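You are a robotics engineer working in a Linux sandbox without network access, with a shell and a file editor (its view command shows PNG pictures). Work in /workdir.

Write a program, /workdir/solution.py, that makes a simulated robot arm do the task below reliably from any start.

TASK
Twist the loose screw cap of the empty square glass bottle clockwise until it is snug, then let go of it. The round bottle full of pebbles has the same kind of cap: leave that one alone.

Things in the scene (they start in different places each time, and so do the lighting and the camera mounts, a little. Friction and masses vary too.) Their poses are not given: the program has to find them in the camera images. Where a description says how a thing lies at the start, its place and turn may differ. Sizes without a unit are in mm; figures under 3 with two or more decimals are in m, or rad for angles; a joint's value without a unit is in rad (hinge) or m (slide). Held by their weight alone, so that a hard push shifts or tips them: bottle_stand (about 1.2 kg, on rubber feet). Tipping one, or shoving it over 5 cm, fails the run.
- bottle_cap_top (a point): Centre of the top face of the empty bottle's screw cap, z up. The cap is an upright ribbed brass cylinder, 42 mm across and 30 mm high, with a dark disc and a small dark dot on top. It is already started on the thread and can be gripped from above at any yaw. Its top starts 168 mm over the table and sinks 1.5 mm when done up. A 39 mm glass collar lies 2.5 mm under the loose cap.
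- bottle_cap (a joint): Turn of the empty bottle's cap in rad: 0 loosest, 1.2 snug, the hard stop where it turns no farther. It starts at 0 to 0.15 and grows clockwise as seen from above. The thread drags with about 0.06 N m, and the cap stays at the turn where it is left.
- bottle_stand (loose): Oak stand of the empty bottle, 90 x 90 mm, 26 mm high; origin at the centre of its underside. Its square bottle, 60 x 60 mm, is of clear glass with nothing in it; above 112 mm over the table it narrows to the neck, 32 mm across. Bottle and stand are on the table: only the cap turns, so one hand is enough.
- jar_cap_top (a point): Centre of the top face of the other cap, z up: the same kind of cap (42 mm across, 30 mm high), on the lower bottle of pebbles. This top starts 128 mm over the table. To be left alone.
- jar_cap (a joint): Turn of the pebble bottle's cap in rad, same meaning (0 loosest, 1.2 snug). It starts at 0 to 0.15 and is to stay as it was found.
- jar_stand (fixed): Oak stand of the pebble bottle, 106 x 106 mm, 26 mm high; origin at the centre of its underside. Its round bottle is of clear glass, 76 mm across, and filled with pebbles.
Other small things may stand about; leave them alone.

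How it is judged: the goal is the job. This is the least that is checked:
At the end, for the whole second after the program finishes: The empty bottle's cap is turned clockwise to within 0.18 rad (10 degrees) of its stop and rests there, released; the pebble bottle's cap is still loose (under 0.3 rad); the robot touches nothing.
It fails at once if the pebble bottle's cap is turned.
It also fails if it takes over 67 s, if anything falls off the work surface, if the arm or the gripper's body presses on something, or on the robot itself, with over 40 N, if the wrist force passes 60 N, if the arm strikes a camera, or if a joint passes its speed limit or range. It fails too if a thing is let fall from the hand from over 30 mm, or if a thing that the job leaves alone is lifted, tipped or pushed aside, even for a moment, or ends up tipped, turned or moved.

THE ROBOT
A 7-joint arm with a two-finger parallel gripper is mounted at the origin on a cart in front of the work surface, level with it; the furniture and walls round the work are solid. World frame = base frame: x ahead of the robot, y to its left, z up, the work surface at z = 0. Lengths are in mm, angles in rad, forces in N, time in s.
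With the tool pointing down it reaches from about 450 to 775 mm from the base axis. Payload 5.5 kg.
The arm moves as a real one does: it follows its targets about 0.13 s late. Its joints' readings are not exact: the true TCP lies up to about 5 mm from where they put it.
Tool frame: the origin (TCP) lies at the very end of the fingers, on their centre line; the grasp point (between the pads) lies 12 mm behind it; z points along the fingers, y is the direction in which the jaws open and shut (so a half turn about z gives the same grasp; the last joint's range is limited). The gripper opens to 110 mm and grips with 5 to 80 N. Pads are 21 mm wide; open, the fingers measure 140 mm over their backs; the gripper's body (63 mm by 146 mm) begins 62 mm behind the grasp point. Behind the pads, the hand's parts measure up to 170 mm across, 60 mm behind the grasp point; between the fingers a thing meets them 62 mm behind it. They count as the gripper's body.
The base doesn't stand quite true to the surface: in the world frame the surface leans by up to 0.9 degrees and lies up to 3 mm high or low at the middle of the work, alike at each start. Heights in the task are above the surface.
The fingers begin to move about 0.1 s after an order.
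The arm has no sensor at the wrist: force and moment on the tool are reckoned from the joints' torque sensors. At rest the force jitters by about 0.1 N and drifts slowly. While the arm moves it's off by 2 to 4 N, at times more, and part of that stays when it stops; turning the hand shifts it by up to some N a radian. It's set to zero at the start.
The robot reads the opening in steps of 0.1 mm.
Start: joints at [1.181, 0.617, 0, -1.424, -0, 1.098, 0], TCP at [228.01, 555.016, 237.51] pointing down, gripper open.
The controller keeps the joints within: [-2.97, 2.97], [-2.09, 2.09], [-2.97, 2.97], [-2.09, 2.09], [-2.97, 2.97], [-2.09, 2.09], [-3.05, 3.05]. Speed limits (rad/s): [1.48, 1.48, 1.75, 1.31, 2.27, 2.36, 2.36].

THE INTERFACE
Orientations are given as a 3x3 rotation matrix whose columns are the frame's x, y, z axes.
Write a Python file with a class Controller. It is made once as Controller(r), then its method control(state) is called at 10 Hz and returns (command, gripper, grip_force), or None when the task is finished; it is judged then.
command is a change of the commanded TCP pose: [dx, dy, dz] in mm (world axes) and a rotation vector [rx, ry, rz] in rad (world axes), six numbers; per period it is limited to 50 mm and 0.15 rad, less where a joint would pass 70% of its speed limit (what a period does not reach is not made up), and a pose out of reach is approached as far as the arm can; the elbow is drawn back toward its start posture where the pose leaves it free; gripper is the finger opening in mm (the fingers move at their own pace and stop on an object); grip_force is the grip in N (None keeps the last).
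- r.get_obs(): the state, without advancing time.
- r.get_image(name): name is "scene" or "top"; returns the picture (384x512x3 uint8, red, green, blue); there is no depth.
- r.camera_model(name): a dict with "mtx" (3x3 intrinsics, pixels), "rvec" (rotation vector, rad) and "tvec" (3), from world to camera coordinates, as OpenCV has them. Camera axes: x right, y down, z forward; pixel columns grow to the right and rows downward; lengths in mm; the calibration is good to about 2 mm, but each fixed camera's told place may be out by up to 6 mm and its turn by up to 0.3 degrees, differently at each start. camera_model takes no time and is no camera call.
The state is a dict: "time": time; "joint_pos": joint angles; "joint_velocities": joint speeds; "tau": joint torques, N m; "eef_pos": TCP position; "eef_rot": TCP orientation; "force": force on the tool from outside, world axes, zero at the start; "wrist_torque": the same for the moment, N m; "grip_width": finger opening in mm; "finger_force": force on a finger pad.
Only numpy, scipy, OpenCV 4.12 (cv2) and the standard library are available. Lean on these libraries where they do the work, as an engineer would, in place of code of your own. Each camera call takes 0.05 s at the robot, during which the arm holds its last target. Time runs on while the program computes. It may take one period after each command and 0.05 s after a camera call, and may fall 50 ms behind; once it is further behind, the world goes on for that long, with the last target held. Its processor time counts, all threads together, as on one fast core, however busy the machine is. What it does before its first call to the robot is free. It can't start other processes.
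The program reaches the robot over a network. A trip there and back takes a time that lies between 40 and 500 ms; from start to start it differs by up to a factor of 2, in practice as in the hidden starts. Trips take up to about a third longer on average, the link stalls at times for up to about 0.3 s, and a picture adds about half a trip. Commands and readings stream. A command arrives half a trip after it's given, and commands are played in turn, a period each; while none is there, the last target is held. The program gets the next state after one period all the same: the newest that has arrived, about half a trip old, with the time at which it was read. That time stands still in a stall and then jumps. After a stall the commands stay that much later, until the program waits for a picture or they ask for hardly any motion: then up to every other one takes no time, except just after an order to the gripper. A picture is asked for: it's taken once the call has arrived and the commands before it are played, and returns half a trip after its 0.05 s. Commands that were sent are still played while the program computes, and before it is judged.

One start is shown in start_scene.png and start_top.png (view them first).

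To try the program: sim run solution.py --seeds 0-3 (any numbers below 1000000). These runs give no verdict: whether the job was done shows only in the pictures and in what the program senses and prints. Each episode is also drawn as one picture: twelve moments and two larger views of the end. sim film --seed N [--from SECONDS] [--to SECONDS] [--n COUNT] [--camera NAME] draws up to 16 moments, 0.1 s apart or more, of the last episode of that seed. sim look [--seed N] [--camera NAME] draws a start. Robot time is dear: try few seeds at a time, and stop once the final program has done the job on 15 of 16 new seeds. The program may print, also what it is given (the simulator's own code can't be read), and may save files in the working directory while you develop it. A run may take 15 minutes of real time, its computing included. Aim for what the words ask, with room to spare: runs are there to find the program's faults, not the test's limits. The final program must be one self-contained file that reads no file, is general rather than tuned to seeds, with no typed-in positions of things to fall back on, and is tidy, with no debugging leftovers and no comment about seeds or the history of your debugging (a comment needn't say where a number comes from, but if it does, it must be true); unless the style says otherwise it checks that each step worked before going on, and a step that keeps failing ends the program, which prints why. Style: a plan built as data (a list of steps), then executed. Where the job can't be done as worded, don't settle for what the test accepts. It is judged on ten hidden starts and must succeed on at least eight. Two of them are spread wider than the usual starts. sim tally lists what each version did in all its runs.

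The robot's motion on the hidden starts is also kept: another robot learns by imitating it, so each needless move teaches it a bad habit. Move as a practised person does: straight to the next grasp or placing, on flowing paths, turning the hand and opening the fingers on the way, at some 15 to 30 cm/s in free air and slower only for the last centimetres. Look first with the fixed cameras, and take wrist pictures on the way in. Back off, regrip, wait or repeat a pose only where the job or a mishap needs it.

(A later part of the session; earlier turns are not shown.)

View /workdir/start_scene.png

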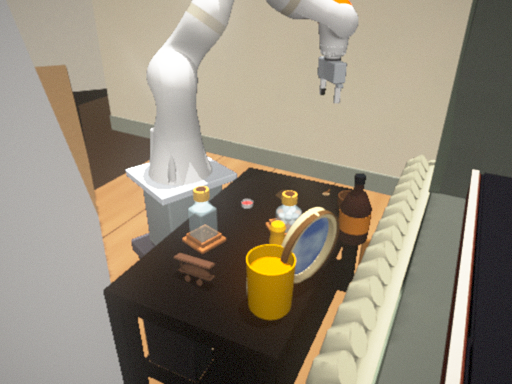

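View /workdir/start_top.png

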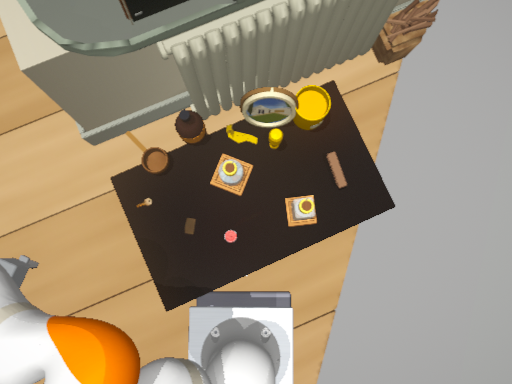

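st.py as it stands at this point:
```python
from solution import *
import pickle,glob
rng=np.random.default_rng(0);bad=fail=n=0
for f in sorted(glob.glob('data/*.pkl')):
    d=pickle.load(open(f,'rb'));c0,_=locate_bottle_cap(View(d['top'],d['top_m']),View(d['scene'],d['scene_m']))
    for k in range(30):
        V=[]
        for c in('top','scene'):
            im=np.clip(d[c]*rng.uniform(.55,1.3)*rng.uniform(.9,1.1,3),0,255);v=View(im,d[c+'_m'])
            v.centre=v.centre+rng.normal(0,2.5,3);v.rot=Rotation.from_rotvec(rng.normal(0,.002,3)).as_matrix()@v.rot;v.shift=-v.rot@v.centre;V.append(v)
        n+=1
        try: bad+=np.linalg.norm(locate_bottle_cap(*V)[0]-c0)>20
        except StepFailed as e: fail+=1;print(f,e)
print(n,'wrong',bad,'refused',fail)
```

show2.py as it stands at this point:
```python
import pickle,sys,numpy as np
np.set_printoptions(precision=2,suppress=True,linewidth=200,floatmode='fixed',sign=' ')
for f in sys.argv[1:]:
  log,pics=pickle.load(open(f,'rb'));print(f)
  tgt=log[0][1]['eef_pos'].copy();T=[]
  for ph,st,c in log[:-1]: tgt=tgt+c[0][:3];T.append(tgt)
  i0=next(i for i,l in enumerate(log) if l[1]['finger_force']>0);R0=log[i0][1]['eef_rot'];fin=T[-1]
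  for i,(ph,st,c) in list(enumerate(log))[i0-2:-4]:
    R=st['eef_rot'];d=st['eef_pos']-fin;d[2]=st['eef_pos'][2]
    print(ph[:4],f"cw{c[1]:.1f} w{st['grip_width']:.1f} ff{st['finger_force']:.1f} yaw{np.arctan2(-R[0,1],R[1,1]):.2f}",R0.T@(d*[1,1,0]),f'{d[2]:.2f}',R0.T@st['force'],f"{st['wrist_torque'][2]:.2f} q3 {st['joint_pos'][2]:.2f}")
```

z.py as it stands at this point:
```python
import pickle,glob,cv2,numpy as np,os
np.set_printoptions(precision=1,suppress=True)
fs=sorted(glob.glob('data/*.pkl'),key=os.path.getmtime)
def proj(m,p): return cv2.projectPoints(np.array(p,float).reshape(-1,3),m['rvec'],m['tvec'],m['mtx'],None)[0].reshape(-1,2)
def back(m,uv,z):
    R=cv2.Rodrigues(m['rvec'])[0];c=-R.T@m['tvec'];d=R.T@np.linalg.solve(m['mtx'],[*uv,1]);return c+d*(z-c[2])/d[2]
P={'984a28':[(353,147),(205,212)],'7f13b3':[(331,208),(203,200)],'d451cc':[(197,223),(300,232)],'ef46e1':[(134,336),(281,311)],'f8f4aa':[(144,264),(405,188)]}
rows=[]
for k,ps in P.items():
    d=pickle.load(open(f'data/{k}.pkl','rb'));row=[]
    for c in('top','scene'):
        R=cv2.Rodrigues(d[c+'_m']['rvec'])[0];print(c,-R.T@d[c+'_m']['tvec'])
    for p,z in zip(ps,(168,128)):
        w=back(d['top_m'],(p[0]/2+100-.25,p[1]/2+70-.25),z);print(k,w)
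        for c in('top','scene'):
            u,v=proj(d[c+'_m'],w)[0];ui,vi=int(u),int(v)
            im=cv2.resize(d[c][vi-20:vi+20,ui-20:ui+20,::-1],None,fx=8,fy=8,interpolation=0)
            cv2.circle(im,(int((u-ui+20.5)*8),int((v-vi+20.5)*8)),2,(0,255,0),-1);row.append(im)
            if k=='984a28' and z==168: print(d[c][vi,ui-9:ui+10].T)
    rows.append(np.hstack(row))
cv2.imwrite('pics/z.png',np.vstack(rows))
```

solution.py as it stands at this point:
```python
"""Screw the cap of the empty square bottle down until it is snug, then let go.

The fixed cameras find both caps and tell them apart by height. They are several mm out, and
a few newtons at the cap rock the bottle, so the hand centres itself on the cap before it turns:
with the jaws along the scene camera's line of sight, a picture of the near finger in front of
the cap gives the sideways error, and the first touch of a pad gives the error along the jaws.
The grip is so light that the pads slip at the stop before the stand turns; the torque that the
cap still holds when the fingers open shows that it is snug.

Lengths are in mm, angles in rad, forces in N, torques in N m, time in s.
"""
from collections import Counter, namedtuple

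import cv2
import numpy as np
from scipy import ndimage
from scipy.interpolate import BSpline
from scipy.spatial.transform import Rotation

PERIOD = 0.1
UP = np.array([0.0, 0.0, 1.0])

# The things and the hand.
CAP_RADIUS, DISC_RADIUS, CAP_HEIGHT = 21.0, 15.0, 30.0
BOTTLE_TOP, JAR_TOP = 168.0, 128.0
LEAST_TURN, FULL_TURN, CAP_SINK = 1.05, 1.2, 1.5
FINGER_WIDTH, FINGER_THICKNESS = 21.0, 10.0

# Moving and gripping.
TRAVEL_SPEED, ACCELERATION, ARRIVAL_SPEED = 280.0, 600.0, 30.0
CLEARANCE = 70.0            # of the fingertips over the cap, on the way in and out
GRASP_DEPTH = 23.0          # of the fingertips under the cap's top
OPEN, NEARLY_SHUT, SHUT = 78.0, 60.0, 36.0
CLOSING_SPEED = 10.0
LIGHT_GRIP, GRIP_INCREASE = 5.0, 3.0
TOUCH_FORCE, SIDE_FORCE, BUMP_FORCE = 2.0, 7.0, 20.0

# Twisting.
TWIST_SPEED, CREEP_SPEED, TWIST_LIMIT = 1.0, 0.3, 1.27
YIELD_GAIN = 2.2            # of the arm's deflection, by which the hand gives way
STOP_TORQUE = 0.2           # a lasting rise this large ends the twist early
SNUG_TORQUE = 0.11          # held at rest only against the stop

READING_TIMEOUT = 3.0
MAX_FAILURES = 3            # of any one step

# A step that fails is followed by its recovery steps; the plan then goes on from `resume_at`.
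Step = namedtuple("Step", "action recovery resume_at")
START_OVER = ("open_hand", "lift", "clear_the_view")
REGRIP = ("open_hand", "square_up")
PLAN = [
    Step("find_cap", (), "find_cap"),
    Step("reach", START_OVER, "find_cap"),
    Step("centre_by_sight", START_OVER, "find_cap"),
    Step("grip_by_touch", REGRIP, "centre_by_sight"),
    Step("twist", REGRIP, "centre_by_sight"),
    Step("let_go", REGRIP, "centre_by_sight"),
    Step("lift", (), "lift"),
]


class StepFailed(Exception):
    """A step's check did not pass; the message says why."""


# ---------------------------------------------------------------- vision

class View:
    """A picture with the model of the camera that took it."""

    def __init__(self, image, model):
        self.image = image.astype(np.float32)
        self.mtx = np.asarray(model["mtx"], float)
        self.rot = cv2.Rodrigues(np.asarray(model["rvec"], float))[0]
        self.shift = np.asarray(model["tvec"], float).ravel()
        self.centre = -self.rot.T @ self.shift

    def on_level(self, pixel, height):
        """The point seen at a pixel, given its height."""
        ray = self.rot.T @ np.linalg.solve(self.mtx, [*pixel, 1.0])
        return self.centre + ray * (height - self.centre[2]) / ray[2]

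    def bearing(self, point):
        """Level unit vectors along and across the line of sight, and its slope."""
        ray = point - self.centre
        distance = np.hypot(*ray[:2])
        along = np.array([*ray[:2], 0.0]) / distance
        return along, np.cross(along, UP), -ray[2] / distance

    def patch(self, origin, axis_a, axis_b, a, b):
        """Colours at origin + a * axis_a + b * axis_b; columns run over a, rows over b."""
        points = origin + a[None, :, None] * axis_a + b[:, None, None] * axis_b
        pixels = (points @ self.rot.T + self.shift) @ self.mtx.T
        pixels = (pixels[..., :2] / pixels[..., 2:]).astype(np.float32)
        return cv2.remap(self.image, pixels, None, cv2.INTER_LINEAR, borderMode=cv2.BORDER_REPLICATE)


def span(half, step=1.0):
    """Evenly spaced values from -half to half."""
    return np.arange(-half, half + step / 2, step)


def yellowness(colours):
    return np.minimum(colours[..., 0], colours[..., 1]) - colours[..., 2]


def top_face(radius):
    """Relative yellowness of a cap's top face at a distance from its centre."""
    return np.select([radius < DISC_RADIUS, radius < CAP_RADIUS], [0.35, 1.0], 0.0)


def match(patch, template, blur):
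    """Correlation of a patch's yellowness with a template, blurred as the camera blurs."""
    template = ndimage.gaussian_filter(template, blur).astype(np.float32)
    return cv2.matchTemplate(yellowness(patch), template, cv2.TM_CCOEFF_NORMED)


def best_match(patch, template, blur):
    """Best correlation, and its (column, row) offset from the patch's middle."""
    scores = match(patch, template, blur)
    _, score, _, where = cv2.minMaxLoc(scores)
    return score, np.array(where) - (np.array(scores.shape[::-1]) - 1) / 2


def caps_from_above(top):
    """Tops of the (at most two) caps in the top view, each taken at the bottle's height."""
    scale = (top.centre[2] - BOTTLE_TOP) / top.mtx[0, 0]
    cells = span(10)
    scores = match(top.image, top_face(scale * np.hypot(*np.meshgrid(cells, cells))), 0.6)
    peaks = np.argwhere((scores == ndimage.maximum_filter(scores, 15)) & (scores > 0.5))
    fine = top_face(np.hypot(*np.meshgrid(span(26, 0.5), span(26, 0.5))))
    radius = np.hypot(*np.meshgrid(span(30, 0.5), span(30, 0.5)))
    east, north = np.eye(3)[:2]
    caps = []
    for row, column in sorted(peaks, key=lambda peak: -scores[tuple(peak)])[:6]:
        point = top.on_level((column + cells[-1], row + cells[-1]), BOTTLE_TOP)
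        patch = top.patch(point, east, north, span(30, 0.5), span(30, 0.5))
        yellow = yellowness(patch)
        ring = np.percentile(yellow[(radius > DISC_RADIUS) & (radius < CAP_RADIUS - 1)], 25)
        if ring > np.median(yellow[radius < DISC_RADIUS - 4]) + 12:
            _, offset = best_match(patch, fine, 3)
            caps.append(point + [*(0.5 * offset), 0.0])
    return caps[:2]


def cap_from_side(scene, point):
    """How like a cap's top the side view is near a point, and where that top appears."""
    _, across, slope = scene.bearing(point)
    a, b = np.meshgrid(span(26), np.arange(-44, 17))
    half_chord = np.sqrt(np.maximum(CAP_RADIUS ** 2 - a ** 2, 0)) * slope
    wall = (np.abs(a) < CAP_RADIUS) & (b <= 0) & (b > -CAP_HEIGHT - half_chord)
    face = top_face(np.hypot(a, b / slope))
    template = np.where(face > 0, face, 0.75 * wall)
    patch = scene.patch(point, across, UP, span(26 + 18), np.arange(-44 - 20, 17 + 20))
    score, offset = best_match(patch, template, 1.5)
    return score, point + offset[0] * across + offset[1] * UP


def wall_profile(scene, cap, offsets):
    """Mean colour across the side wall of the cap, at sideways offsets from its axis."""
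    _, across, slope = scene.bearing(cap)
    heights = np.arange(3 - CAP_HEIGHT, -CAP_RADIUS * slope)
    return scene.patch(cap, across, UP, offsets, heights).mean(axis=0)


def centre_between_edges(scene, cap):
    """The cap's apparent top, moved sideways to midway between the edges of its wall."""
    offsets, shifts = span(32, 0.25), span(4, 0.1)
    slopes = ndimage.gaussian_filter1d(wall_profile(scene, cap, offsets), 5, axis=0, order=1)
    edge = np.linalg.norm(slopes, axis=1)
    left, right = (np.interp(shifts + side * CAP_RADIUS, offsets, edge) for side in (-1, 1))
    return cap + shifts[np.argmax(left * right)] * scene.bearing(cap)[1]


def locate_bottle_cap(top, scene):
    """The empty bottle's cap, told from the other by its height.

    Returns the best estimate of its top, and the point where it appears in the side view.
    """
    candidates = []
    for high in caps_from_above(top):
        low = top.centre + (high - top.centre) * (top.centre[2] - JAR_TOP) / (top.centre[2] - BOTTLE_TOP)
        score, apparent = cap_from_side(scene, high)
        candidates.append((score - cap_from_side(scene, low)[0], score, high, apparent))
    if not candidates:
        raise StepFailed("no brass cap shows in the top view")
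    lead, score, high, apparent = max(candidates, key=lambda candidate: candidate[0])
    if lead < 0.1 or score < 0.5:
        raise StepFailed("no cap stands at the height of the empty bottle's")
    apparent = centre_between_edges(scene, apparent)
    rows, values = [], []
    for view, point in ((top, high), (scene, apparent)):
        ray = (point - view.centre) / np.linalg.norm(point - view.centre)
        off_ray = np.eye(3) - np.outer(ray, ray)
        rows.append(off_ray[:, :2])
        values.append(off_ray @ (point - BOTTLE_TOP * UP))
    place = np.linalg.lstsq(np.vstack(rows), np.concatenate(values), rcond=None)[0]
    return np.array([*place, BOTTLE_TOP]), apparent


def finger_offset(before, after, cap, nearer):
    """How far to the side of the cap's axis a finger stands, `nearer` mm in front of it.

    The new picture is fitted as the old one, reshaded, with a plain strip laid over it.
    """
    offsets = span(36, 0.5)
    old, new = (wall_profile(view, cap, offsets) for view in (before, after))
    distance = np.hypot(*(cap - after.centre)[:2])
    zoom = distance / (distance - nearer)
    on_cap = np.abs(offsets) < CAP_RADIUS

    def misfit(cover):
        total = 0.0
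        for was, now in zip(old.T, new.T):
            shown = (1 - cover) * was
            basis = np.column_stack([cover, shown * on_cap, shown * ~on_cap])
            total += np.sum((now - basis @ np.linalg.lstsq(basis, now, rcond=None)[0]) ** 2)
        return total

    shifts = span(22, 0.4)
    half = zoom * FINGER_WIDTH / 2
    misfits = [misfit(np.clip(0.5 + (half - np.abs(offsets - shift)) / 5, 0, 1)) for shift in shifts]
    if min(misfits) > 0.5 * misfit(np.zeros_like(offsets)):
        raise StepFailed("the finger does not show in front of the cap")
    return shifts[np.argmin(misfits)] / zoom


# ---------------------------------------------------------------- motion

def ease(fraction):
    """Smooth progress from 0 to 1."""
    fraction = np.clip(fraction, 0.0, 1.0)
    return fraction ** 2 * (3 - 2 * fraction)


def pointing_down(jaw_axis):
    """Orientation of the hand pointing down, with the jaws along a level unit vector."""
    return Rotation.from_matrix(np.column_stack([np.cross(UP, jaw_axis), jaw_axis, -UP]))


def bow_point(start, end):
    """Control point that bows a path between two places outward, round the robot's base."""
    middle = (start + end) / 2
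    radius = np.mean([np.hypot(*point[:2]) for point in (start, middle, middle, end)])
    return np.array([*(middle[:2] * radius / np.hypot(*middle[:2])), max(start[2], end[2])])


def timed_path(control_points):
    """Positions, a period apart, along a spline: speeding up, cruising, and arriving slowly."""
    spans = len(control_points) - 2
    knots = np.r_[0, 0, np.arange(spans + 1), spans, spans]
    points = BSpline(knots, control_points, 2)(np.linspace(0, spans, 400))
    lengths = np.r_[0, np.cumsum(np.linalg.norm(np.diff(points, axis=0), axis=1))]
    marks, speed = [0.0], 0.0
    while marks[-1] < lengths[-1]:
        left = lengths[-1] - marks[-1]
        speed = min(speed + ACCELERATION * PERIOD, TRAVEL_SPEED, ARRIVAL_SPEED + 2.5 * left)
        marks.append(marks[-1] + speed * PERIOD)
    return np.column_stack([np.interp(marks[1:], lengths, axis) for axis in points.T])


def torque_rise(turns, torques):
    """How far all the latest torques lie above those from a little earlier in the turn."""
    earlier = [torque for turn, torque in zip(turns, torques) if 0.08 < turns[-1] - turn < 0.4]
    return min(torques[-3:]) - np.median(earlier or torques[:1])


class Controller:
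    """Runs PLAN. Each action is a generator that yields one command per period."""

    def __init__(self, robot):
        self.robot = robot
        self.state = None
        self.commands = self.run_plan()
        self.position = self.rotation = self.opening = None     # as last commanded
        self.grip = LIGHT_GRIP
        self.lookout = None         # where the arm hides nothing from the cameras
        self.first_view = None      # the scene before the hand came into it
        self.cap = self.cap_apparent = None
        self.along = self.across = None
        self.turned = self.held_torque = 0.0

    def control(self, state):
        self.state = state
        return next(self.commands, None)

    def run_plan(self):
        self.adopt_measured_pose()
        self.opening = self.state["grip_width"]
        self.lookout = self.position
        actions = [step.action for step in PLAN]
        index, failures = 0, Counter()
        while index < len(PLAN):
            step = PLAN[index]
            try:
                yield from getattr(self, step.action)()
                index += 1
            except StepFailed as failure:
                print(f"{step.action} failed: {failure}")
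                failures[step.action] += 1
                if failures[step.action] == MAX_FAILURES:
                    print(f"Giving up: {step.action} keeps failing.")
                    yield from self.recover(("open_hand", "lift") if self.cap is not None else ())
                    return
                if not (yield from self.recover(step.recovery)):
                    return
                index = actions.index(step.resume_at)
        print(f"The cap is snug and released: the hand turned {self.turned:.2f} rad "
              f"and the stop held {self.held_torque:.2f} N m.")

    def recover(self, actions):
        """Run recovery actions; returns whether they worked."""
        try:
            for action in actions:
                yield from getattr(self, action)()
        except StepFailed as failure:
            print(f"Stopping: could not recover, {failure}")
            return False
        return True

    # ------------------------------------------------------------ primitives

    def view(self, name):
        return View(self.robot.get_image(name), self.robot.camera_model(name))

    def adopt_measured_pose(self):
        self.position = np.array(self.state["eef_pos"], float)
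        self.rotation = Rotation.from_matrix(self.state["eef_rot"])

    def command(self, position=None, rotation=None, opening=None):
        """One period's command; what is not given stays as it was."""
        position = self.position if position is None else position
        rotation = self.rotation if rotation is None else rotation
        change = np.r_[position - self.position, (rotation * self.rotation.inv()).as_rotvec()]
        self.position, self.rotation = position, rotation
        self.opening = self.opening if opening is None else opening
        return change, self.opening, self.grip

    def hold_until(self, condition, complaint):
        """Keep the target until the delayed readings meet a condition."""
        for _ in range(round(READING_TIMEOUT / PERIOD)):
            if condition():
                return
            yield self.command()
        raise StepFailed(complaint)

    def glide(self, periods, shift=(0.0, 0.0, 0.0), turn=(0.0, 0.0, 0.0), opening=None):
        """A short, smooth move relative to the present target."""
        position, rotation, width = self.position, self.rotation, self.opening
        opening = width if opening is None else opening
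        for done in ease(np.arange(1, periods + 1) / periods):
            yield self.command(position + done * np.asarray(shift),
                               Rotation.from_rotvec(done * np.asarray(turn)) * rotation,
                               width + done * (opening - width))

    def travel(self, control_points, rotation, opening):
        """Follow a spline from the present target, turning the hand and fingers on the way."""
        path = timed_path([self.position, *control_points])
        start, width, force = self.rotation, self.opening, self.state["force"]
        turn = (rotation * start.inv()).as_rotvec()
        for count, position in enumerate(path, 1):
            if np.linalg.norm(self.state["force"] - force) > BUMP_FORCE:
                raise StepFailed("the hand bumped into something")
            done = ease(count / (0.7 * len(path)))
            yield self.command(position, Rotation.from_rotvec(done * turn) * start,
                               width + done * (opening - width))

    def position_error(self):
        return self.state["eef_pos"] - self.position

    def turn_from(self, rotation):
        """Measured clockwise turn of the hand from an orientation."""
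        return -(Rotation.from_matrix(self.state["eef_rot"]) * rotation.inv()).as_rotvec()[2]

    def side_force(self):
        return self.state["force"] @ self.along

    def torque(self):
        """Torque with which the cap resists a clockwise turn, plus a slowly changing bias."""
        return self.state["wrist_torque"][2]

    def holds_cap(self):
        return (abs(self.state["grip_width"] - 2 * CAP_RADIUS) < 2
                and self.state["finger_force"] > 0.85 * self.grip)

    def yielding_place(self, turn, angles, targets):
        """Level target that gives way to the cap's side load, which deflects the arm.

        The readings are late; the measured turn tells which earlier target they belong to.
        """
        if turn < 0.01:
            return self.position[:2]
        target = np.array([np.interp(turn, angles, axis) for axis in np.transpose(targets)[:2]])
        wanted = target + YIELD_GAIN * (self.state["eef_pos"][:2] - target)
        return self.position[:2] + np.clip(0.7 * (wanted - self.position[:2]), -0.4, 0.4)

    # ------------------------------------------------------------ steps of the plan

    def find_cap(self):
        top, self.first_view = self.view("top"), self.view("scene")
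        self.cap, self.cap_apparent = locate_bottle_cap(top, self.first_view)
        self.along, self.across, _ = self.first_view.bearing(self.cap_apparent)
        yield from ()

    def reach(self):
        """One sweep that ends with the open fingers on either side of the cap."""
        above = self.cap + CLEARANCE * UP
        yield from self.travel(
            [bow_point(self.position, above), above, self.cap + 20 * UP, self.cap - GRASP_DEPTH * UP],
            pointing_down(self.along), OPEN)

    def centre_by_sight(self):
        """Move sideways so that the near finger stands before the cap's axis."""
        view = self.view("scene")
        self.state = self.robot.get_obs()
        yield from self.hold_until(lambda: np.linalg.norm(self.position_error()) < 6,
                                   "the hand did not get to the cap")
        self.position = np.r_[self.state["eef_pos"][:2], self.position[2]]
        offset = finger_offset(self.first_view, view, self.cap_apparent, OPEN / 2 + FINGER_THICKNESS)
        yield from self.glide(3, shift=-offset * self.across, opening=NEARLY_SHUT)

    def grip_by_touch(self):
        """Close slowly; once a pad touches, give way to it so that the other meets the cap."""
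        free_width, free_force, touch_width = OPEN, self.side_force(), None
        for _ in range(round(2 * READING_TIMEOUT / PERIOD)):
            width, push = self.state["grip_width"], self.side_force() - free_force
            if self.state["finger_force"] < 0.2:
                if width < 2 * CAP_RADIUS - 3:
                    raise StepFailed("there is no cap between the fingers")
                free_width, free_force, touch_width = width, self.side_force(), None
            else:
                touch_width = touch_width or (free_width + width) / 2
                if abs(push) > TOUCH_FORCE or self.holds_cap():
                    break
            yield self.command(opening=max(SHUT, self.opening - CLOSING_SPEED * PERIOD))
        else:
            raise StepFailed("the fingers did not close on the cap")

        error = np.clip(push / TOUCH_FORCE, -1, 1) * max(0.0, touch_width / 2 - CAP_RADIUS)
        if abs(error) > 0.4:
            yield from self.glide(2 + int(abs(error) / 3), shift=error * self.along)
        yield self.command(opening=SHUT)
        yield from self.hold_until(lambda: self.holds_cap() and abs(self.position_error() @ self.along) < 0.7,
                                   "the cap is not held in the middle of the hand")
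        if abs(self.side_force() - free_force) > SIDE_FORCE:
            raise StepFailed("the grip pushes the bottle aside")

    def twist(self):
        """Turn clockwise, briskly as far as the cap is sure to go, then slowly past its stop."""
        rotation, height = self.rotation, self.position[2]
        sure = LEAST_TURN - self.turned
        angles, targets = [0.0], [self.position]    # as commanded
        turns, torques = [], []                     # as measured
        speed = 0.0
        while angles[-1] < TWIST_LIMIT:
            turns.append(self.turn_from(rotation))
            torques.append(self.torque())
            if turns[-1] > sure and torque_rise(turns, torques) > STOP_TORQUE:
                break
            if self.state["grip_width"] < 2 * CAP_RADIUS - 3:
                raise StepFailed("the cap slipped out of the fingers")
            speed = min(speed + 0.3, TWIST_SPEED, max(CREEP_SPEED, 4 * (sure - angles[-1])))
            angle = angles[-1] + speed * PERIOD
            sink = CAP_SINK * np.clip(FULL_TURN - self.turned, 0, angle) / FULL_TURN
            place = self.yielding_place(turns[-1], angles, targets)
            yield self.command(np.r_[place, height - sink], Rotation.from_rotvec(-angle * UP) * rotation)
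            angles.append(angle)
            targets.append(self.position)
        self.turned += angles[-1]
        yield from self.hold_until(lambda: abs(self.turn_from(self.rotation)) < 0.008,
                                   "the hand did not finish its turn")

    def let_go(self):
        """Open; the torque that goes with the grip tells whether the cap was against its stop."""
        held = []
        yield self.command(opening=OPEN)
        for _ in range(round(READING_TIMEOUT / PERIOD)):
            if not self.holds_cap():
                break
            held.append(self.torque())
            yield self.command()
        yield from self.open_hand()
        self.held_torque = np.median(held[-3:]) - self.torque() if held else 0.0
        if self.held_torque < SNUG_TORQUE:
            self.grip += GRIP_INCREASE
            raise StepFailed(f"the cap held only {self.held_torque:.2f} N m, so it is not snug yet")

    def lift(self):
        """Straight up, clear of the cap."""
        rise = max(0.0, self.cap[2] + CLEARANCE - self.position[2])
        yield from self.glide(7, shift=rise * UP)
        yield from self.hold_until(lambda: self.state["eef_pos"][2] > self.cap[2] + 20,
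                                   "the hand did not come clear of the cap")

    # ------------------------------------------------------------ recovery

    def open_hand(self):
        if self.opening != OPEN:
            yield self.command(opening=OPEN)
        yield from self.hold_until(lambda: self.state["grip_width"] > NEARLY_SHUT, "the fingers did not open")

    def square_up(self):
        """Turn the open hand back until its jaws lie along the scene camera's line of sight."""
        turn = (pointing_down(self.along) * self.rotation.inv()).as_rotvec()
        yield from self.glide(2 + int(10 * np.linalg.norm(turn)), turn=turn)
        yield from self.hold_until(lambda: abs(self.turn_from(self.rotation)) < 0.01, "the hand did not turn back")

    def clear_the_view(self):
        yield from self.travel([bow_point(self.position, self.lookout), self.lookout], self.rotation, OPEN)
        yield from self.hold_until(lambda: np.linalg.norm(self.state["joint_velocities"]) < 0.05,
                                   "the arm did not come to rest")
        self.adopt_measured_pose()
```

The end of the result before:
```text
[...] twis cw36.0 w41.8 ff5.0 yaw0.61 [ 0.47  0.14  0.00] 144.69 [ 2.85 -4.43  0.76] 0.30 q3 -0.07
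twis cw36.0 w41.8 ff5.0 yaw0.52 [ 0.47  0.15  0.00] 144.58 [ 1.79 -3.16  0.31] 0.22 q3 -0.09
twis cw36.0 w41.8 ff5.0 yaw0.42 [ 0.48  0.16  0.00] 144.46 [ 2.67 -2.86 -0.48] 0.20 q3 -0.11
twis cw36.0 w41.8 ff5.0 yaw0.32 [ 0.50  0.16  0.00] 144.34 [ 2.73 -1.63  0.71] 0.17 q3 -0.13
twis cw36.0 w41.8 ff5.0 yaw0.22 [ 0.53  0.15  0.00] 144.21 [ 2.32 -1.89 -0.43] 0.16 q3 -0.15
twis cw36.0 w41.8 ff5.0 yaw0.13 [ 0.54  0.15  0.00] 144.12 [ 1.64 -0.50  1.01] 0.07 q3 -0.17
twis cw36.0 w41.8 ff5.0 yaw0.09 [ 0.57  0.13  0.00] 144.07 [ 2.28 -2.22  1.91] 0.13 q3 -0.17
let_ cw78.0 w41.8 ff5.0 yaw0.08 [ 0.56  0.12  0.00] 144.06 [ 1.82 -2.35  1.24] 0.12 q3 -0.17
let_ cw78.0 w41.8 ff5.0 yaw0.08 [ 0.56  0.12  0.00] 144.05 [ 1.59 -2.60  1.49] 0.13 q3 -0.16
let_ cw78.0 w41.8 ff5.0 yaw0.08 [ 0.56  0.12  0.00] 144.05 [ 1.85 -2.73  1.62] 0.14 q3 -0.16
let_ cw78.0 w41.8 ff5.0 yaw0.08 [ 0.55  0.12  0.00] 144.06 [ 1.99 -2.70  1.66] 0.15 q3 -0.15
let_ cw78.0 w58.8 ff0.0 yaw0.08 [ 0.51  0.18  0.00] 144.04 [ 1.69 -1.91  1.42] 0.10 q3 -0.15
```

```bash
cd /workdir; python3 - <<'E'
s=open('solution.py').read()
def rep(a,b):
    global s
    assert s.count(a)==1,a
    s=s.replace(a,b)
a=s.index("        if abs(error) > 0.4:");b=s.index("    def twist(self)")
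s=s[:a]+'''        if abs(error) > 0.4:
            yield from self.glide(2 + int(abs(error) / 3), shift=error * self.along)
            yield from self.glide(3, opening=SHUT)
        else:
            yield self.command(opening=SHUT)
        yield from self.hold_until(
            lambda: (self.holds_cap() and abs(self.position_error() @ self.along) < 0.7
                     and abs(self.side_force() - free_force) < SIDE_FORCE),
            "the cap is not held freely in the middle of the hand")

'''+s[b:]
rep("        angles, targets = [0.0]","        stop_torque = SNUG_TORQUE if self.turned else STOP_TORQUE   # a regrip starts near the stop\n        angles, targets = [0.0]")
rep("torques) > STOP_TORQUE","torques) > stop_torque")
open('solution.py','w').write(s)
E
cat > st2.py <<'E'
from solution import *
import pickle
for k in('8fed47','e62438'):
  d=pickle.load(open(f'data/{k}.pkl','rb'));c=caps_from_above(View(d['top'],d['top_m']))[0]
  for g in(1,1.15,1.3,1.45):
    v=View(np.clip(d['top']*g,0,255),d['top_m']);p=v.patch(c,*np.eye(3)[:2],span(30,.5),span(30,.5));r=np.hypot(*np.meshgrid(span(30,.5),span(30,.5)))
    print(k,g,len(caps_from_above(v)),np.median(p[(r>15)&(r<20)],0),np.median(p[r<11],0),np.percentile(yellowness(p)[(r>15)&(r<20)],25),np.median(yellowness(p)[r<11]))
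E
python3 st2.py
```

```text
8fed47 1 2 [252.95898 234.1919   98.     ] [168.19336 110.17969  63.     ] 126.35547 47.125
8fed47 1.15 2 [255.      252.97256 112.7    ] [193.42236 126.70664  72.45   ] 128.0201 54.193756
8fed47 1.3 1 [255.  255.  127.4] [218.62851 143.2336   81.9    ] 114.79297 61.262505
8fed47 1.45 0 [255.  255.  142.1] [243.78127 159.76054  91.35   ] 99.409615 68.33126
e62438 1 2 [249.66797 225.74219  99.03369] [160.74023  106.984375  64.41406 ] 114.79297 42.632812
e62438 1.15 2 [255.      249.62149 113.88875] [184.85126  123.032036  74.07617 ] 124.26954 49.027733
e62438 1.3 0 [255.     255.     128.7438] [208.96231 139.0797   83.73828] 116.021385 55.42266
e62438 1.45 0 [255.      255.      143.59885] [233.04219 155.12733  93.40039] 101.796326 61.817574
```

```bash
cd /workdir; sed -i 's/(scores > 0.5))/(scores > 0.3))/; s/\[tuple(peak)\])\[:6\]/[tuple(peak)])[:30]/' solution.py; python3 st.py; python3 st2.py | cut -c1-16
cat solution.py forced_tail.py dev_tail.py > dev.py; rm log_*; sim run dev.py --seeds 3 | grep -v drawn; python3 v3.py log_*
```

```text
data/e62438.pkl no brass cap shows in the top view
360 wrong 0 refused 1
8fed47 1 2 [252.
8fed47 1.15 2 [2
8fed47 1.3 2 [25
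8fed47 1.45 2 [2
e62438 1 2 [249.
e62438 1.15 2 [2
e62438 1.3 2 [25
e62438 1.45 2 [2
seed 3: ran (29.05 s)
  peaks (forces smoothed over 0.04 s; joint_speed as a share of its limit): {'wrist_N': 7.69, 'joint_speed': 0.44}
  printed:
    centre_by_sight failed: forced
    let_go failed: the cap held only 0.03 N m, so it is not snug yet
    The cap is snug and released: the hand turned 1.35 rad and the stop held 0.25 N m.
    end 23.1083
    log_539_-68.pkl
1 run
log_539_-68.pkl dot 1.26 stand turn 0.14 shift 0.5  jar dot 0.00
```

```bash
cd /workdir; sim run solution.py --seeds 100-107
```

```text
seed 100: ran (11.07 s)
  peaks (forces smoothed over 0.04 s; joint_speed as a share of its limit): {'wrist_N': 8.93, 'joint_speed': 0.38}
  printed:
    The cap is snug and released: the hand turned 1.29 rad and the stop held 0.19 N m.
seed 101: ran (12.47 s)
  peaks (forces smoothed over 0.04 s; joint_speed as a share of its limit): {'wrist_N': 9.22, 'joint_speed': 0.38}
  printed:
    The cap is snug and released: the hand turned 1.29 rad and the stop held 0.12 N m.
seed 102: ran (11.97 s)
  peaks (forces smoothed over 0.04 s; joint_speed as a share of its limit): {'wrist_N': 3.85, 'joint_speed': 0.38}
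  printed:
    The cap is snug and released: the hand turned 1.29 rad and the stop held 0.19 N m.
seed 103: ran (13.19 s)
  peaks (forces smoothed over 0.04 s; joint_speed as a share of its limit): {'wrist_N': 5.08, 'joint_speed': 0.38}
  printed:
    The cap is snug and released: the hand turned 1.29 rad and the stop held 0.15 N m.
seed 104: ran (10.52 s)
  peaks (forces smoothed over 0.04 s; joint_speed as a share of its limit): {'wrist_N': 5.75, 'joint_speed': 0.38}
  printed:
    The cap is snug and released: the hand turned 1.29 rad and the stop held 0.22 N m.
seed 105: ran (16.53 s)
  peaks (forces smoothed over 0.04 s; joint_speed as a share of its limit): {'wrist_N': 5.29, 'joint_speed': 0.49}
  printed:
    let_go failed: the cap held only 0.01 N m, so it is not snug yet
    The cap is snug and released: the hand turned 1.53 rad and the stop held 0.34 N m.
seed 106: ran (12.71 s)
  peaks (forces smoothed over 0.04 s; joint_speed as a share of its limit): {'wrist_N': 4.24, 'joint_speed': 0.38}
  printed:
    The cap is snug and released: the hand turned 1.29 rad and the stop held 0.22 N m.
seed 107: ran (10.64 s)
  peaks (forces smoothed over 0.04 s; joint_speed as a share of its limit): {'wrist_N': 6.61, 'joint_speed': 0.38}
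  printed:
    The cap is snug and released: the hand turned 1.29 rad and the stop held 0.28 N m.
seed 100 drawn, picture: /workdir/pics/film_39_100.png
seed 101 drawn, picture: /workdir/pics/film_39_101.png
seed 102 drawn, picture: /workdir/pics/film_39_102.png
seed 103 drawn, picture: /workdir/pics/film_39_103.png
seed 104 drawn, picture: /workdir/pics/film_39_104.png
seed 105 drawn, picture: /workdir/pics/film_39_105.png
seed 106 drawn, picture: /workdir/pics/film_39_106.png
seed 107 drawn, picture: /workdir/pics/film_39_107.png
8 run
```

```bash
cd /workdir; cat solution.py dev_tail.py > dev.py; rm log_*; sim run dev.py --seeds 101,105 | grep -v drawn; python3 v3.py log_*; for f in log_*; do python3 show2.py $f | awk '/^log/||/^twis/||/^let/||/^squa/||/^lift/' | head -42; done
```

```text
seed 101: ran (16.94 s)
  peaks (forces smoothed over 0.04 s; joint_speed as a share of its limit): {'wrist_N': 9.22, 'joint_speed': 0.38}
  printed:
    The cap is snug and released: the hand turned 1.29 rad and the stop held 0.12 N m.
    end 10.8667
    log_568_-99.pkl
seed 105: ran (19.77 s)
  peaks (forces smoothed over 0.04 s; joint_speed as a share of its limit): {'wrist_N': 5.29, 'joint_speed': 0.49}
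  printed:
    let_go failed: the cap held only 0.01 N m, so it is not snug yet
    The cap is snug and released: the hand turned 1.53 rad and the stop held 0.34 N m.
    end 15.0333
    log_495_207.pkl
2 run
log_495_207.pkl dot 1.33 stand turn 0.22 shift 0.6  jar dot 0.00
log_568_-99.pkl dot 1.08 stand turn 0.01 shift 0.1  jar dot -0.02
log_495_207.pkl
twis cw36.0 w41.8 ff5.0 yaw0.71 [ 0.24  0.08 -0.00] 145.00 [-1.06 -2.86  0.13] 0.31 q3 -0.06
twis cw36.0 w41.8 ff5.0 yaw0.71 [ 0.24  0.01 -0.00] 145.01 [-1.14 -2.96  0.04] 0.36 q3 -0.06
twis cw36.0 w41.8 ff5.0 yaw0.71 [ 0.24  0.00 -0.00] 145.00 [-1.54 -3.33 -0.60] 0.45 q3 -0.06
twis cw36.0 w41.8 ff5.0 yaw0.68 [ 0.24  0.01 -0.00] 144.98 [-0.02 -1.55 -2.19] 0.32 q3 -0.06
twis cw36.0 w41.8 ff5.0 yaw0.65 [ 0.25  0.02 -0.00] 144.93 [-1.14 -1.23  0.31] 0.15 q3 -0.07
twis cw36.0 w41.8 ff5.0 yaw0.57 [ 0.25  0.03 -0.00] 144.82 [-0.73 -1.03 -1.45] 0.13 q3 -0.09
twis cw36.0 w41.8 ff5.0 yaw0.47 [ 0.22  0.02 -0.00] 144.71 [-1.11 -0.51 -0.80] 0.02 q3 -0.10
twis cw36.0 w41.8 ff5.0 yaw0.38 [ 0.21  0.01 -0.00] 144.58 [ 1.31 -1.97 -1.93] 0.54 q3 -0.12
twis cw36.0 w41.8 ff5.0 yaw0.28 [ 0.20  0.02 -0.00] 144.46 [ 0.71 -0.65 -1.81] 0.23 q3 -0.14
twis cw36.0 w41.8 ff5.0 yaw0.19 [ 0.19  0.03 -0.00] 144.36 [ 0.71 -1.97 -0.19] 0.34 q3 -0.16
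twis cw36.0 w41.8 ff5.0 yaw0.08 [ 0.20  0.05 -0.00] 144.22 [ 0.46 -3.33 -3.94] 0.37 q3 -0.18
twis cw36.0 w41.8 ff5.0 yaw-0.02 [ 0.19  0.07 -0.00] 144.10 [ 0.06 -4.13 -0.50] 0.28 q3 -0.20
twis cw36.0 w41.8 ff5.0 yaw-0.11 [ 0.17  0.08 -0.00] 144.00 [-0.15 -2.22 -3.22] 0.02 q3 -0.21
twis cw36.0 w41.8 ff5.0 yaw-0.20 [ 0.17  0.10 -0.00] 143.89 [-0.60 -4.00 -1.21] -0.06 q3 -0.23
twis cw36.0 w41.8 ff5.0 yaw-0.25 [ 0.16  0.11 -0.00] 143.83 [ 1.43 -4.21 -0.92] 0.31 q3 -0.23
twis cw36.0 w41.8 ff5.0 yaw-0.29 [ 0.14  0.12 -0.00] 143.78 [ 1.81 -6.25 -2.91] 0.40 q3 -0.23
twis cw36.0 w41.8 ff5.0 yaw-0.33 [ 0.13  0.06 -0.00] 143.74 [-0.09 -5.76 -3.19] -0.09 q3 -0.23
twis cw36.0 w41.8 ff5.0 yaw-0.36 [ 0.12  0.07 -0.00] 143.70 [ 1.42 -4.61 -1.75] 0.20 q3 -0.23
twis cw36.0 w41.8 ff5.0 yaw-0.39 [ 0.12  0.08 -0.00] 143.67 [ 0.99 -4.15 -1.56] 0.09 q3 -0.23
twis cw36.0 w41.8 ff5.0 yaw-0.42 [ 0.11  0.04 -0.00] 143.63 [ 0.29 -4.76 -1.13] -0.12 q3 -0.23
twis cw36.0 w41.8 ff5.0 yaw-0.45 [ 0.11  0.02 -0.00] 143.59 [ 3.25 -4.40 -3.23] 0.53 q3 -0.23
twis cw36.0 w41.8 ff5.0 yaw-0.48 [ 0.06 -0.01 -0.00] 143.56 [ 3.20 -4.75 -1.11] 0.80 q3 -0.23
twis cw36.0 w41.8 ff5.0 yaw-0.51 [ 0.05 -0.02 -0.00] 143.53 [ 2.07 -4.58 -0.88] 0.52 q3 -0.23
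twis cw36.0 w41.8 ff5.0 yaw-0.54 [ 0.06 -0.00 -0.00] 143.51 [ 0.96 -6.16 -0.17] 0.21 q3 -0.23
twis cw36.0 w41.8 ff5.0 yaw-0.56 [-0.00  0.03 -0.00] 143.49 [ 0.74 -5.52 -0.54] 0.20 q3 -0.23
let_ cw78.0 w41.8 ff5.0 yaw-0.58 [-0.01 -0.02  0.00] 143.49 [ 0.99 -5.44 -0.71] 0.25 q3 -0.22
let_ cw78.0 w41.8 ff5.0 yaw-0.58 [-0.01 -0.05  0.00] 143.49 [-0.24 -5.77 -0.28] -0.05 q3 -0.22
let_ cw78.0 w41.8 ff5.0 yaw-0.58 [-0.02 -0.04  0.00] 143.49 [ 0.47 -4.90 -0.13] 0.13 q3 -0.21
let_ cw78.0 w56.1 ff0.0 yaw-0.58 [-0.01 -0.03  0.00] 143.49 [ 0.93 -4.83 -0.26] -0.01 q3 -0.20
squa cw78.0 w75.6 ff0.0 yaw-0.58 [-0.01 -0.03  0.00] 143.49 [ 1.05 -4.71 -0.28] 0.03 q3 -0.19
squa cw78.0 w77.7 ff0.0 yaw-0.58 [-0.00 -0.03  0.00] 143.49 [ 1.03 -4.52 -0.40] 0.01 q3 -0.19
squa cw78.0 w78.0 ff0.0 yaw-0.58 [ 0.00 -0.03  0.00] 143.49 [ 0.55 -3.95 -0.04] -0.05 q3 -0.18
squa cw78.0 w78.0 ff0.0 yaw-0.56 [ 0.00 -0.02  0.00] 143.48 [ 2.18 -4.96 -1.73] 0.28 q3 -0.17
squa cw78.0 w78.0 ff0.0 yaw-0.53 [ 0.00 -0.00  0.00] 143.47 [ 0.72 -4.25  1.55] 0.03 q3 -0.16
squa cw78.0 w78.0 ff0.0 yaw-0.46 [ 0.03 -0.00 -0.00] 143.45 [ 0.80 -3.82 -1.09] 0.11 q3 -0.13
squa cw78.0 w78.0 ff0.0 yaw-0.37 [ 0.04 -0.00 -0.00] 143.43 [ 0.92 -4.23 -1.78] 0.21 q3 -0.11
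squa cw78.0 w78.0 ff0.0 yaw-0.27 [ 0.05 -0.00 -0.00] 143.42 [ 0.90 -3.33  1.08] 0.27 q3 -0.08
squa cw78.0 w78.0 ff0.0 yaw-0.12 [ 0.06 -0.01 -0.00] 143.41 [-2.68 -2.25 -1.78] -0.45 q3 -0.04
squa cw78.0 w78.0 ff0.0 yaw-0.01 [ 0.07 -0.01 -0.00] 143.41 [-2.61 -3.21  0.23] -0.26 q3 -0.01
squa cw78.0 w78.0 ff0.0 yaw0.15 [ 0.08 -0.00 -0.00] 143.41 [-0.52 -3.32  0.64] 0.28 q3 0.03
squa cw78.0 w78.0 ff0.0 yaw0.28 [ 0.06 -0.02 -0.00] 143.42 [-0.01 -1.72 -0.08] 0.25 q3 0.06
log_568_-99.pkl
twis cw36.0 w41.8 ff5.0 yaw0.86 [ 0.34 -0.68 -0.00] 144.99 [-2.31  0.19 -0.45] -0.25 q3 -0.05
twis cw36.0 w41.8 ff5.0 yaw0.86 [ 0.34 -0.63 -0.00] 145.00 [-1.96 -0.57 -0.20] -0.19 q3 -0.05
twis cw36.0 w41.8 ff5.0 yaw0.86 [ 0.36 -0.64 -0.00] 144.99 [-2.01 -0.69  0.18] -0.12 q3 -0.05
twis cw36.0 w41.8 ff5.0 yaw0.84 [ 0.34 -0.61 -0.00] 144.97 [-0.72  1.02 -1.02] -0.28 q3 -0.05
twis cw36.0 w41.8 ff5.0 yaw0.80 [ 0.35 -0.58 -0.00] 144.91 [ 0.01  1.90  0.88] -0.30 q3 -0.06
twis cw36.0 w41.8 ff5.0 yaw0.72 [ 0.36 -0.54 -0.00] 144.80 [-0.58  3.89 -1.04] -0.61 q3 -0.08
twis cw36.0 w41.9 ff5.0 yaw0.63 [ 0.33 -0.54 -0.00] 144.68 [-2.44  3.09 -0.08] -0.55 q3 -0.10
twis cw36.0 w41.9 ff5.0 yaw0.53 [ 0.31 -0.50 -0.00] 144.55 [-0.49  2.30 -1.16] -0.05 q3 -0.12
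twis cw36.0 w41.9 ff5.0 yaw0.44 [ 0.29 -0.44 -0.00] 144.44 [-1.75  2.37 -1.04] -0.27 q3 -0.13
twis cw36.0 w41.9 ff5.0 yaw0.35 [ 0.28 -0.38 -0.00] 144.34 [-1.48  1.60 -4.14] -0.11 q3 -0.15
twis cw36.0 w41.9 ff5.0 yaw0.23 [ 0.26 -0.28 -0.00] 144.18 [-3.71  0.33 -1.41] -0.43 q3 -0.17
twis cw36.0 w41.8 ff5.0 yaw0.14 [ 0.24 -0.21 -0.00] 144.08 [-1.50  2.41 -1.95] -0.23 q3 -0.19
twis cw36.0 w41.8 ff5.0 yaw0.03 [ 0.19 -0.14 -0.00] 143.95 [-1.71 -0.58 -2.91] -0.05 q3 -0.21
twis cw36.0 w41.8 ff5.0 yaw-0.05 [ 0.16 -0.07 -0.00] 143.86 [-3.39 -0.24 -2.81] -0.53 q3 -0.22
twis cw36.0 w41.8 ff5.0 yaw-0.10 [ 0.12 -0.03  0.00] 143.80 [-2.68  0.00 -0.68] -0.44 q3 -0.22
twis cw36.0 w41.8 ff5.0 yaw-0.14 [ 0.09  0.00  0.00] 143.76 [-2.79 -1.18 -0.05] -0.49 q3 -0.22
twis cw36.0 w41.8 ff5.0 yaw-0.17 [ 0.11  0.00  0.00] 143.72 [-2.54 -1.13 -3.22] -0.55 q3 -0.22
twis cw36.0 w41.8 ff5.0 yaw-0.20 [ 0.08  0.03  0.00] 143.68 [-3.31 -2.20 -3.06] -0.80 q3 -0.22
twis cw36.0 w41.8 ff5.0 yaw-0.23 [ 0.05  0.04  0.00] 143.64 [ 1.48 -1.37 -0.51] 0.26 q3 -0.22
twis cw36.0 w41.8 ff5.0 yaw-0.26 [ 0.06  0.03  0.00] 143.61 [-0.77 -0.96 -0.65] -0.20 q3 -0.22
twis cw36.0 w41.8 ff5.0 yaw-0.29 [ 0.06  0.02  0.00] 143.58 [-2.34 -1.40 -1.99] -0.50 q3 -0.22
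twis cw36.0 w41.8 ff5.0 yaw-0.29 [ 0.06  0.02  0.00] 143.58 [-2.34 -1.40 -1.99] -0.50 q3 -0.22
twis cw36.0 w41.8 ff5.0 yaw-0.29 [ 0.06  0.02  0.00] 143.58 [-2.34 -1.40 -1.99] -0.50 q3 -0.22
twis cw36.0 w41.8 ff5.0 yaw-0.36 [-0.02  0.08  0.00] 143.49 [-2.74 -0.27 -1.93] -0.34 q3 -0.22
twis cw36.0 w41.8 ff5.0 yaw-0.37 [-0.02  0.11  0.00] 143.48 [-2.56  0.14 -0.66] -0.33 q3 -0.22
twis cw36.0 w41.8 ff5.0 yaw-0.39 [-0.04  0.10  0.00] 143.48 [-3.22  1.00  0.60] -0.39 q3 -0.22
twis cw36.0 w41.8 ff5.0 yaw-0.42 [-0.10  0.16  0.00] 143.47 [-3.37 -0.18  0.16] -0.47 q3 -0.22
let_ cw78.0 w41.8 ff5.0 yaw-0.42 [-0.07  0.15  0.00] 143.47 [-1.42 -1.31 -0.43] -0.10 q3 -0.21
let_ cw78.0 w41.8 ff5.0 yaw-0.43 [-0.06  0.14  0.00] 143.46 [-1.75 -1.48 -0.37] -0.17 q3 -0.20
let_ cw78.0 w41.8 ff5.0 yaw-0.43 [-0.06  0.14  0.00] 143.46 [-1.86 -1.51 -0.56] -0.18 q3 -0.20
let_ cw78.0 w41.8 ff5.0 yaw-0.43 [-0.05  0.14  0.00] 143.46 [-1.77 -1.25 -0.60] -0.13 q3 -0.19
let_ cw78.0 w41.8 ff5.0 yaw-0.43 [-0.06  0.14  0.00] 143.46 [-1.65 -1.49 -0.88] -0.12 q3 -0.18
lift cw78.0 w66.6 ff0.0 yaw-0.43 [-0.00  0.01  0.00] 143.49 [-0.72 -3.36 -0.56] -0.25 q3 -0.18
lift cw78.0 w76.6 ff0.0 yaw-0.43 [ 0.00 -0.00 -0.00] 143.50 [-0.80 -3.45 -0.55] -0.28 q3 -0.17
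lift cw78.0 w77.9 ff0.0 yaw-0.43 [-0.00  0.00  0.00] 143.50 [-1.08 -3.43 -0.59] -0.34 q3 -0.16
lift cw78.0 w78.0 ff0.0 yaw-0.43 [ 0.00  0.00  0.00] 143.49 [-1.01 -3.40 -0.73] -0.33 q3 -0.16
lift cw78.0 w78.0 ff0.0 yaw-0.43 [ 0.03  0.07  0.00] 144.08 [-0.35 -3.83 -0.07] -0.18 q3 -0.15
```

```bash
cd /workdir; cat > an2.py <<'E'
import pickle,sys,numpy as np
from scipy.spatial.transform import Rotation as Ro
np.set_printoptions(precision=2,suppress=True,linewidth=250,floatmode='fixed',sign=' ')
for f in sys.argv[1:]:
    log,_=pickle.load(open(f,'rb'));Rc=Ro.from_matrix(log[0][1]['eef_rot']);S=[];E=[];n=0
    for ph,st,c in log[:-1]:
        if ph in('twist','let_go') and n==0 or (S and n<4):
            if ph not in('twist','let_go'):n+=1
            S.append(st)
            if ph=='let_go' and not E: E=[Rc]
        Rc=Ro.from_rotvec(c[0][3:])*Rc
    yaw=np.array([np.arctan2(-s['eef_rot'][0,1],s['eef_rot'][1,1]) for s in S]);turn=yaw[0]-yaw
    F=np.array([s['force'] for s in S]);T=np.array([s['wrist_torque'] for s in S]);m=(turn>.03)&(turn<1.04);k0=turn>.9
    print(f,m.sum());print('turn',turn[k0]);print('ff  ',np.array([s['finger_force'] for s in S])[k0]);print('raw ',T[k0,2])
    print('yawerr mrad',np.array([(Ro.from_matrix(s['eef_rot'])*E[0].inv()).as_rotvec()[2]*1e3 for s in S])[-11:])
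    for n,X in(('F',F[:,:2]),('F3',F),('T',T[:,:2]),('FT',np.c_[F,T[:,:2]])):
        A=np.c_[X,turn,np.ones(len(S))];k=np.linalg.lstsq(A[m],T[m,2],rcond=None)[0];print(n,np.round(k*100,1),(T[:,2]-A@k)[m].std().round(3));print('    ',(T[:,2]-A@k)[k0])
    print('Tx',T[k0,0]);print('Ty',T[k0,1]);print('tau7',np.array([s['tau'][6] for s in S])[k0])
E
python3 an2.py log_*
```

```text
log_495_207.pkl 13
turn [ 0.91  0.96  1.00  1.04  1.07  1.09  1.12  1.15  1.18  1.21  1.24  1.27  1.28  1.29  1.29  1.29  1.29  1.29  1.29  1.27]
ff   [ 5.00  5.00  5.00  5.00  5.00  5.00  5.00  5.00  5.00  5.00  5.00  5.00  5.00  5.00  5.00  0.00  0.00  0.00  0.00  0.00]
raw  [-0.06  0.31  0.40 -0.09  0.20  0.09 -0.12  0.53  0.80  0.52  0.21  0.20  0.25 -0.05  0.13 -0.01  0.03  0.01 -0.05  0.28]
yawerr mrad [ 74.10  44.11  16.20   4.24   1.13   0.39   0.07   0.00   0.00   1.28  17.10]
F [-13.10 -16.10 -51.70  36.60] 0.066
     [ 0.01 -0.00 -0.05 -0.11 -0.08 -0.07 -0.13 -0.07  0.22  0.20  0.07  0.14  0.15  0.09  0.15 -0.07 -0.06 -0.07 -0.01 -0.06]
F3 [-13.20 -16.10  -0.80 -50.30  37.10] 0.065
     [ 0.01 -0.01 -0.05 -0.11 -0.08 -0.08 -0.15 -0.07  0.21  0.18  0.05  0.12  0.13  0.07  0.13 -0.09 -0.08 -0.09 -0.03 -0.07]
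T [122.10 -60.50 -15.00  29.80] 0.121
     [-0.01  0.11 -0.11 -0.20  0.12  0.13  0.00 -0.12  0.17 -0.16 -0.34 -0.34 -0.41 -0.50 -0.43 -0.60 -0.59 -0.58 -0.49 -0.74]
FT [-18.20 -14.60 -13.20   8.50  62.60 -48.20  43.10] 0.062
     [-0.02 -0.03 -0.04 -0.09 -0.02 -0.03 -0.17  0.01  0.38  0.15 -0.04  0.12  0.11 -0.01  0.03 -0.22 -0.20 -0.20 -0.15 -0.10]
Tx [ 0.05  0.18  0.65  0.39  0.13  0.03  0.02  0.66  0.40  0.58  0.54  0.48  0.60  0.48  0.52  0.57  0.58  0.56  0.40  0.93]
Ty [ 0.46  0.29  0.71  0.84  0.36  0.36  0.45  0.47 -0.05  0.23  0.35  0.26  0.29  0.39  0.30  0.34  0.32  0.32  0.26  0.39]
tau7 [-0.97 -0.27  0.24 -0.11  0.21  0.09 -0.09  0.57  0.82  0.54  0.22 -0.52 -0.00 -0.15  0.12 -0.01  0.03 -0.00 -0.47 -0.71]
log_568_-99.pkl 13
turn [ 0.91  0.96  1.00  1.03  1.06  1.09  1.12  1.15  1.15  1.15  1.22  1.23  1.25  1.28  1.29  1.29  1.29  1.29  1.29  1.29  1.29  1.29  1.29]
ff   [ 5.00  5.00  5.00  5.00  5.00  5.00  5.00  5.00  5.00  5.00  5.00  5.00  5.00  5.00  5.00  5.00  5.00  5.00  5.00  0.00  0.00  0.00  0.00]
raw  [-0.53 -0.44 -0.49 -0.55 -0.80  0.26 -0.20 -0.50 -0.50 -0.50 -0.34 -0.33 -0.39 -0.47 -0.10 -0.17 -0.18 -0.13 -0.12 -0.25 -0.28 -0.34 -0.33]
yawerr mrad [34.07 11.14  2.99  0.93  0.47  0.29  0.27  0.01 -0.00 -0.00 -0.00]
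F [ -6.90 -10.90  14.40 -17.60] 0.162
     [-0.06 -0.06 -0.13 -0.22 -0.40  0.07 -0.10 -0.22 -0.22 -0.22  0.01 -0.00  0.03 -0.05  0.04  0.02  0.02  0.06  0.06 -0.23 -0.25 -0.27 -0.27]
F3 [ -5.20 -11.00   5.10  -3.40 -15.00] 0.15
     [-0.11  0.03 -0.02 -0.27 -0.45  0.20  0.02 -0.19 -0.19 -0.19  0.07  0.13  0.24  0.12  0.19  0.16  0.16  0.20  0.18 -0.11 -0.13 -0.16 -0.17]
T [146.90 -25.90  -1.40 -44.60] 0.108
     [-0.20  0.08  0.14 -0.11 -0.10  0.87  0.50 -0.05 -0.05 -0.05 -0.42 -0.09  0.14 -0.34 -0.15 -0.20 -0.28 -0.31 -0.36 -0.06 -0.10 -0.13 -0.12]
FT [-19.40  -8.80 -34.90 122.70 133.50  25.40 -41.20] 0.05
     [-0.04  0.01  0.03 -0.10 -0.04  0.30  0.17 -0.11 -0.11 -0.11 -0.43 -0.35 -0.16 -0.82 -0.60 -0.63 -0.67 -0.73 -0.70 -0.30 -0.36 -0.35 -0.30]
Tx [ 0.23  0.02 -0.07  0.17  0.01 -0.08 -0.11  0.12  0.12  0.12  0.48  0.22 -0.02  0.32  0.43  0.42  0.48  0.53  0.58  0.25  0.26  0.24  0.24]
Ty [ 0.80  0.34  0.28  0.91  0.96  0.15  0.27  0.64  0.64  0.64  0.63  0.42  0.16  0.49  0.45  0.47  0.51  0.52  0.54  0.35  0.38  0.39  0.39]
tau7 [-1.43 -0.97 -0.65 -0.58 -0.81  0.27 -0.18 -0.47 -0.47 -0.47 -0.69  0.38 -0.18 -1.05 -0.29 -0.22 -0.19 -0.14 -0.12 -0.27 -0.28 -0.33 -0.34]
```

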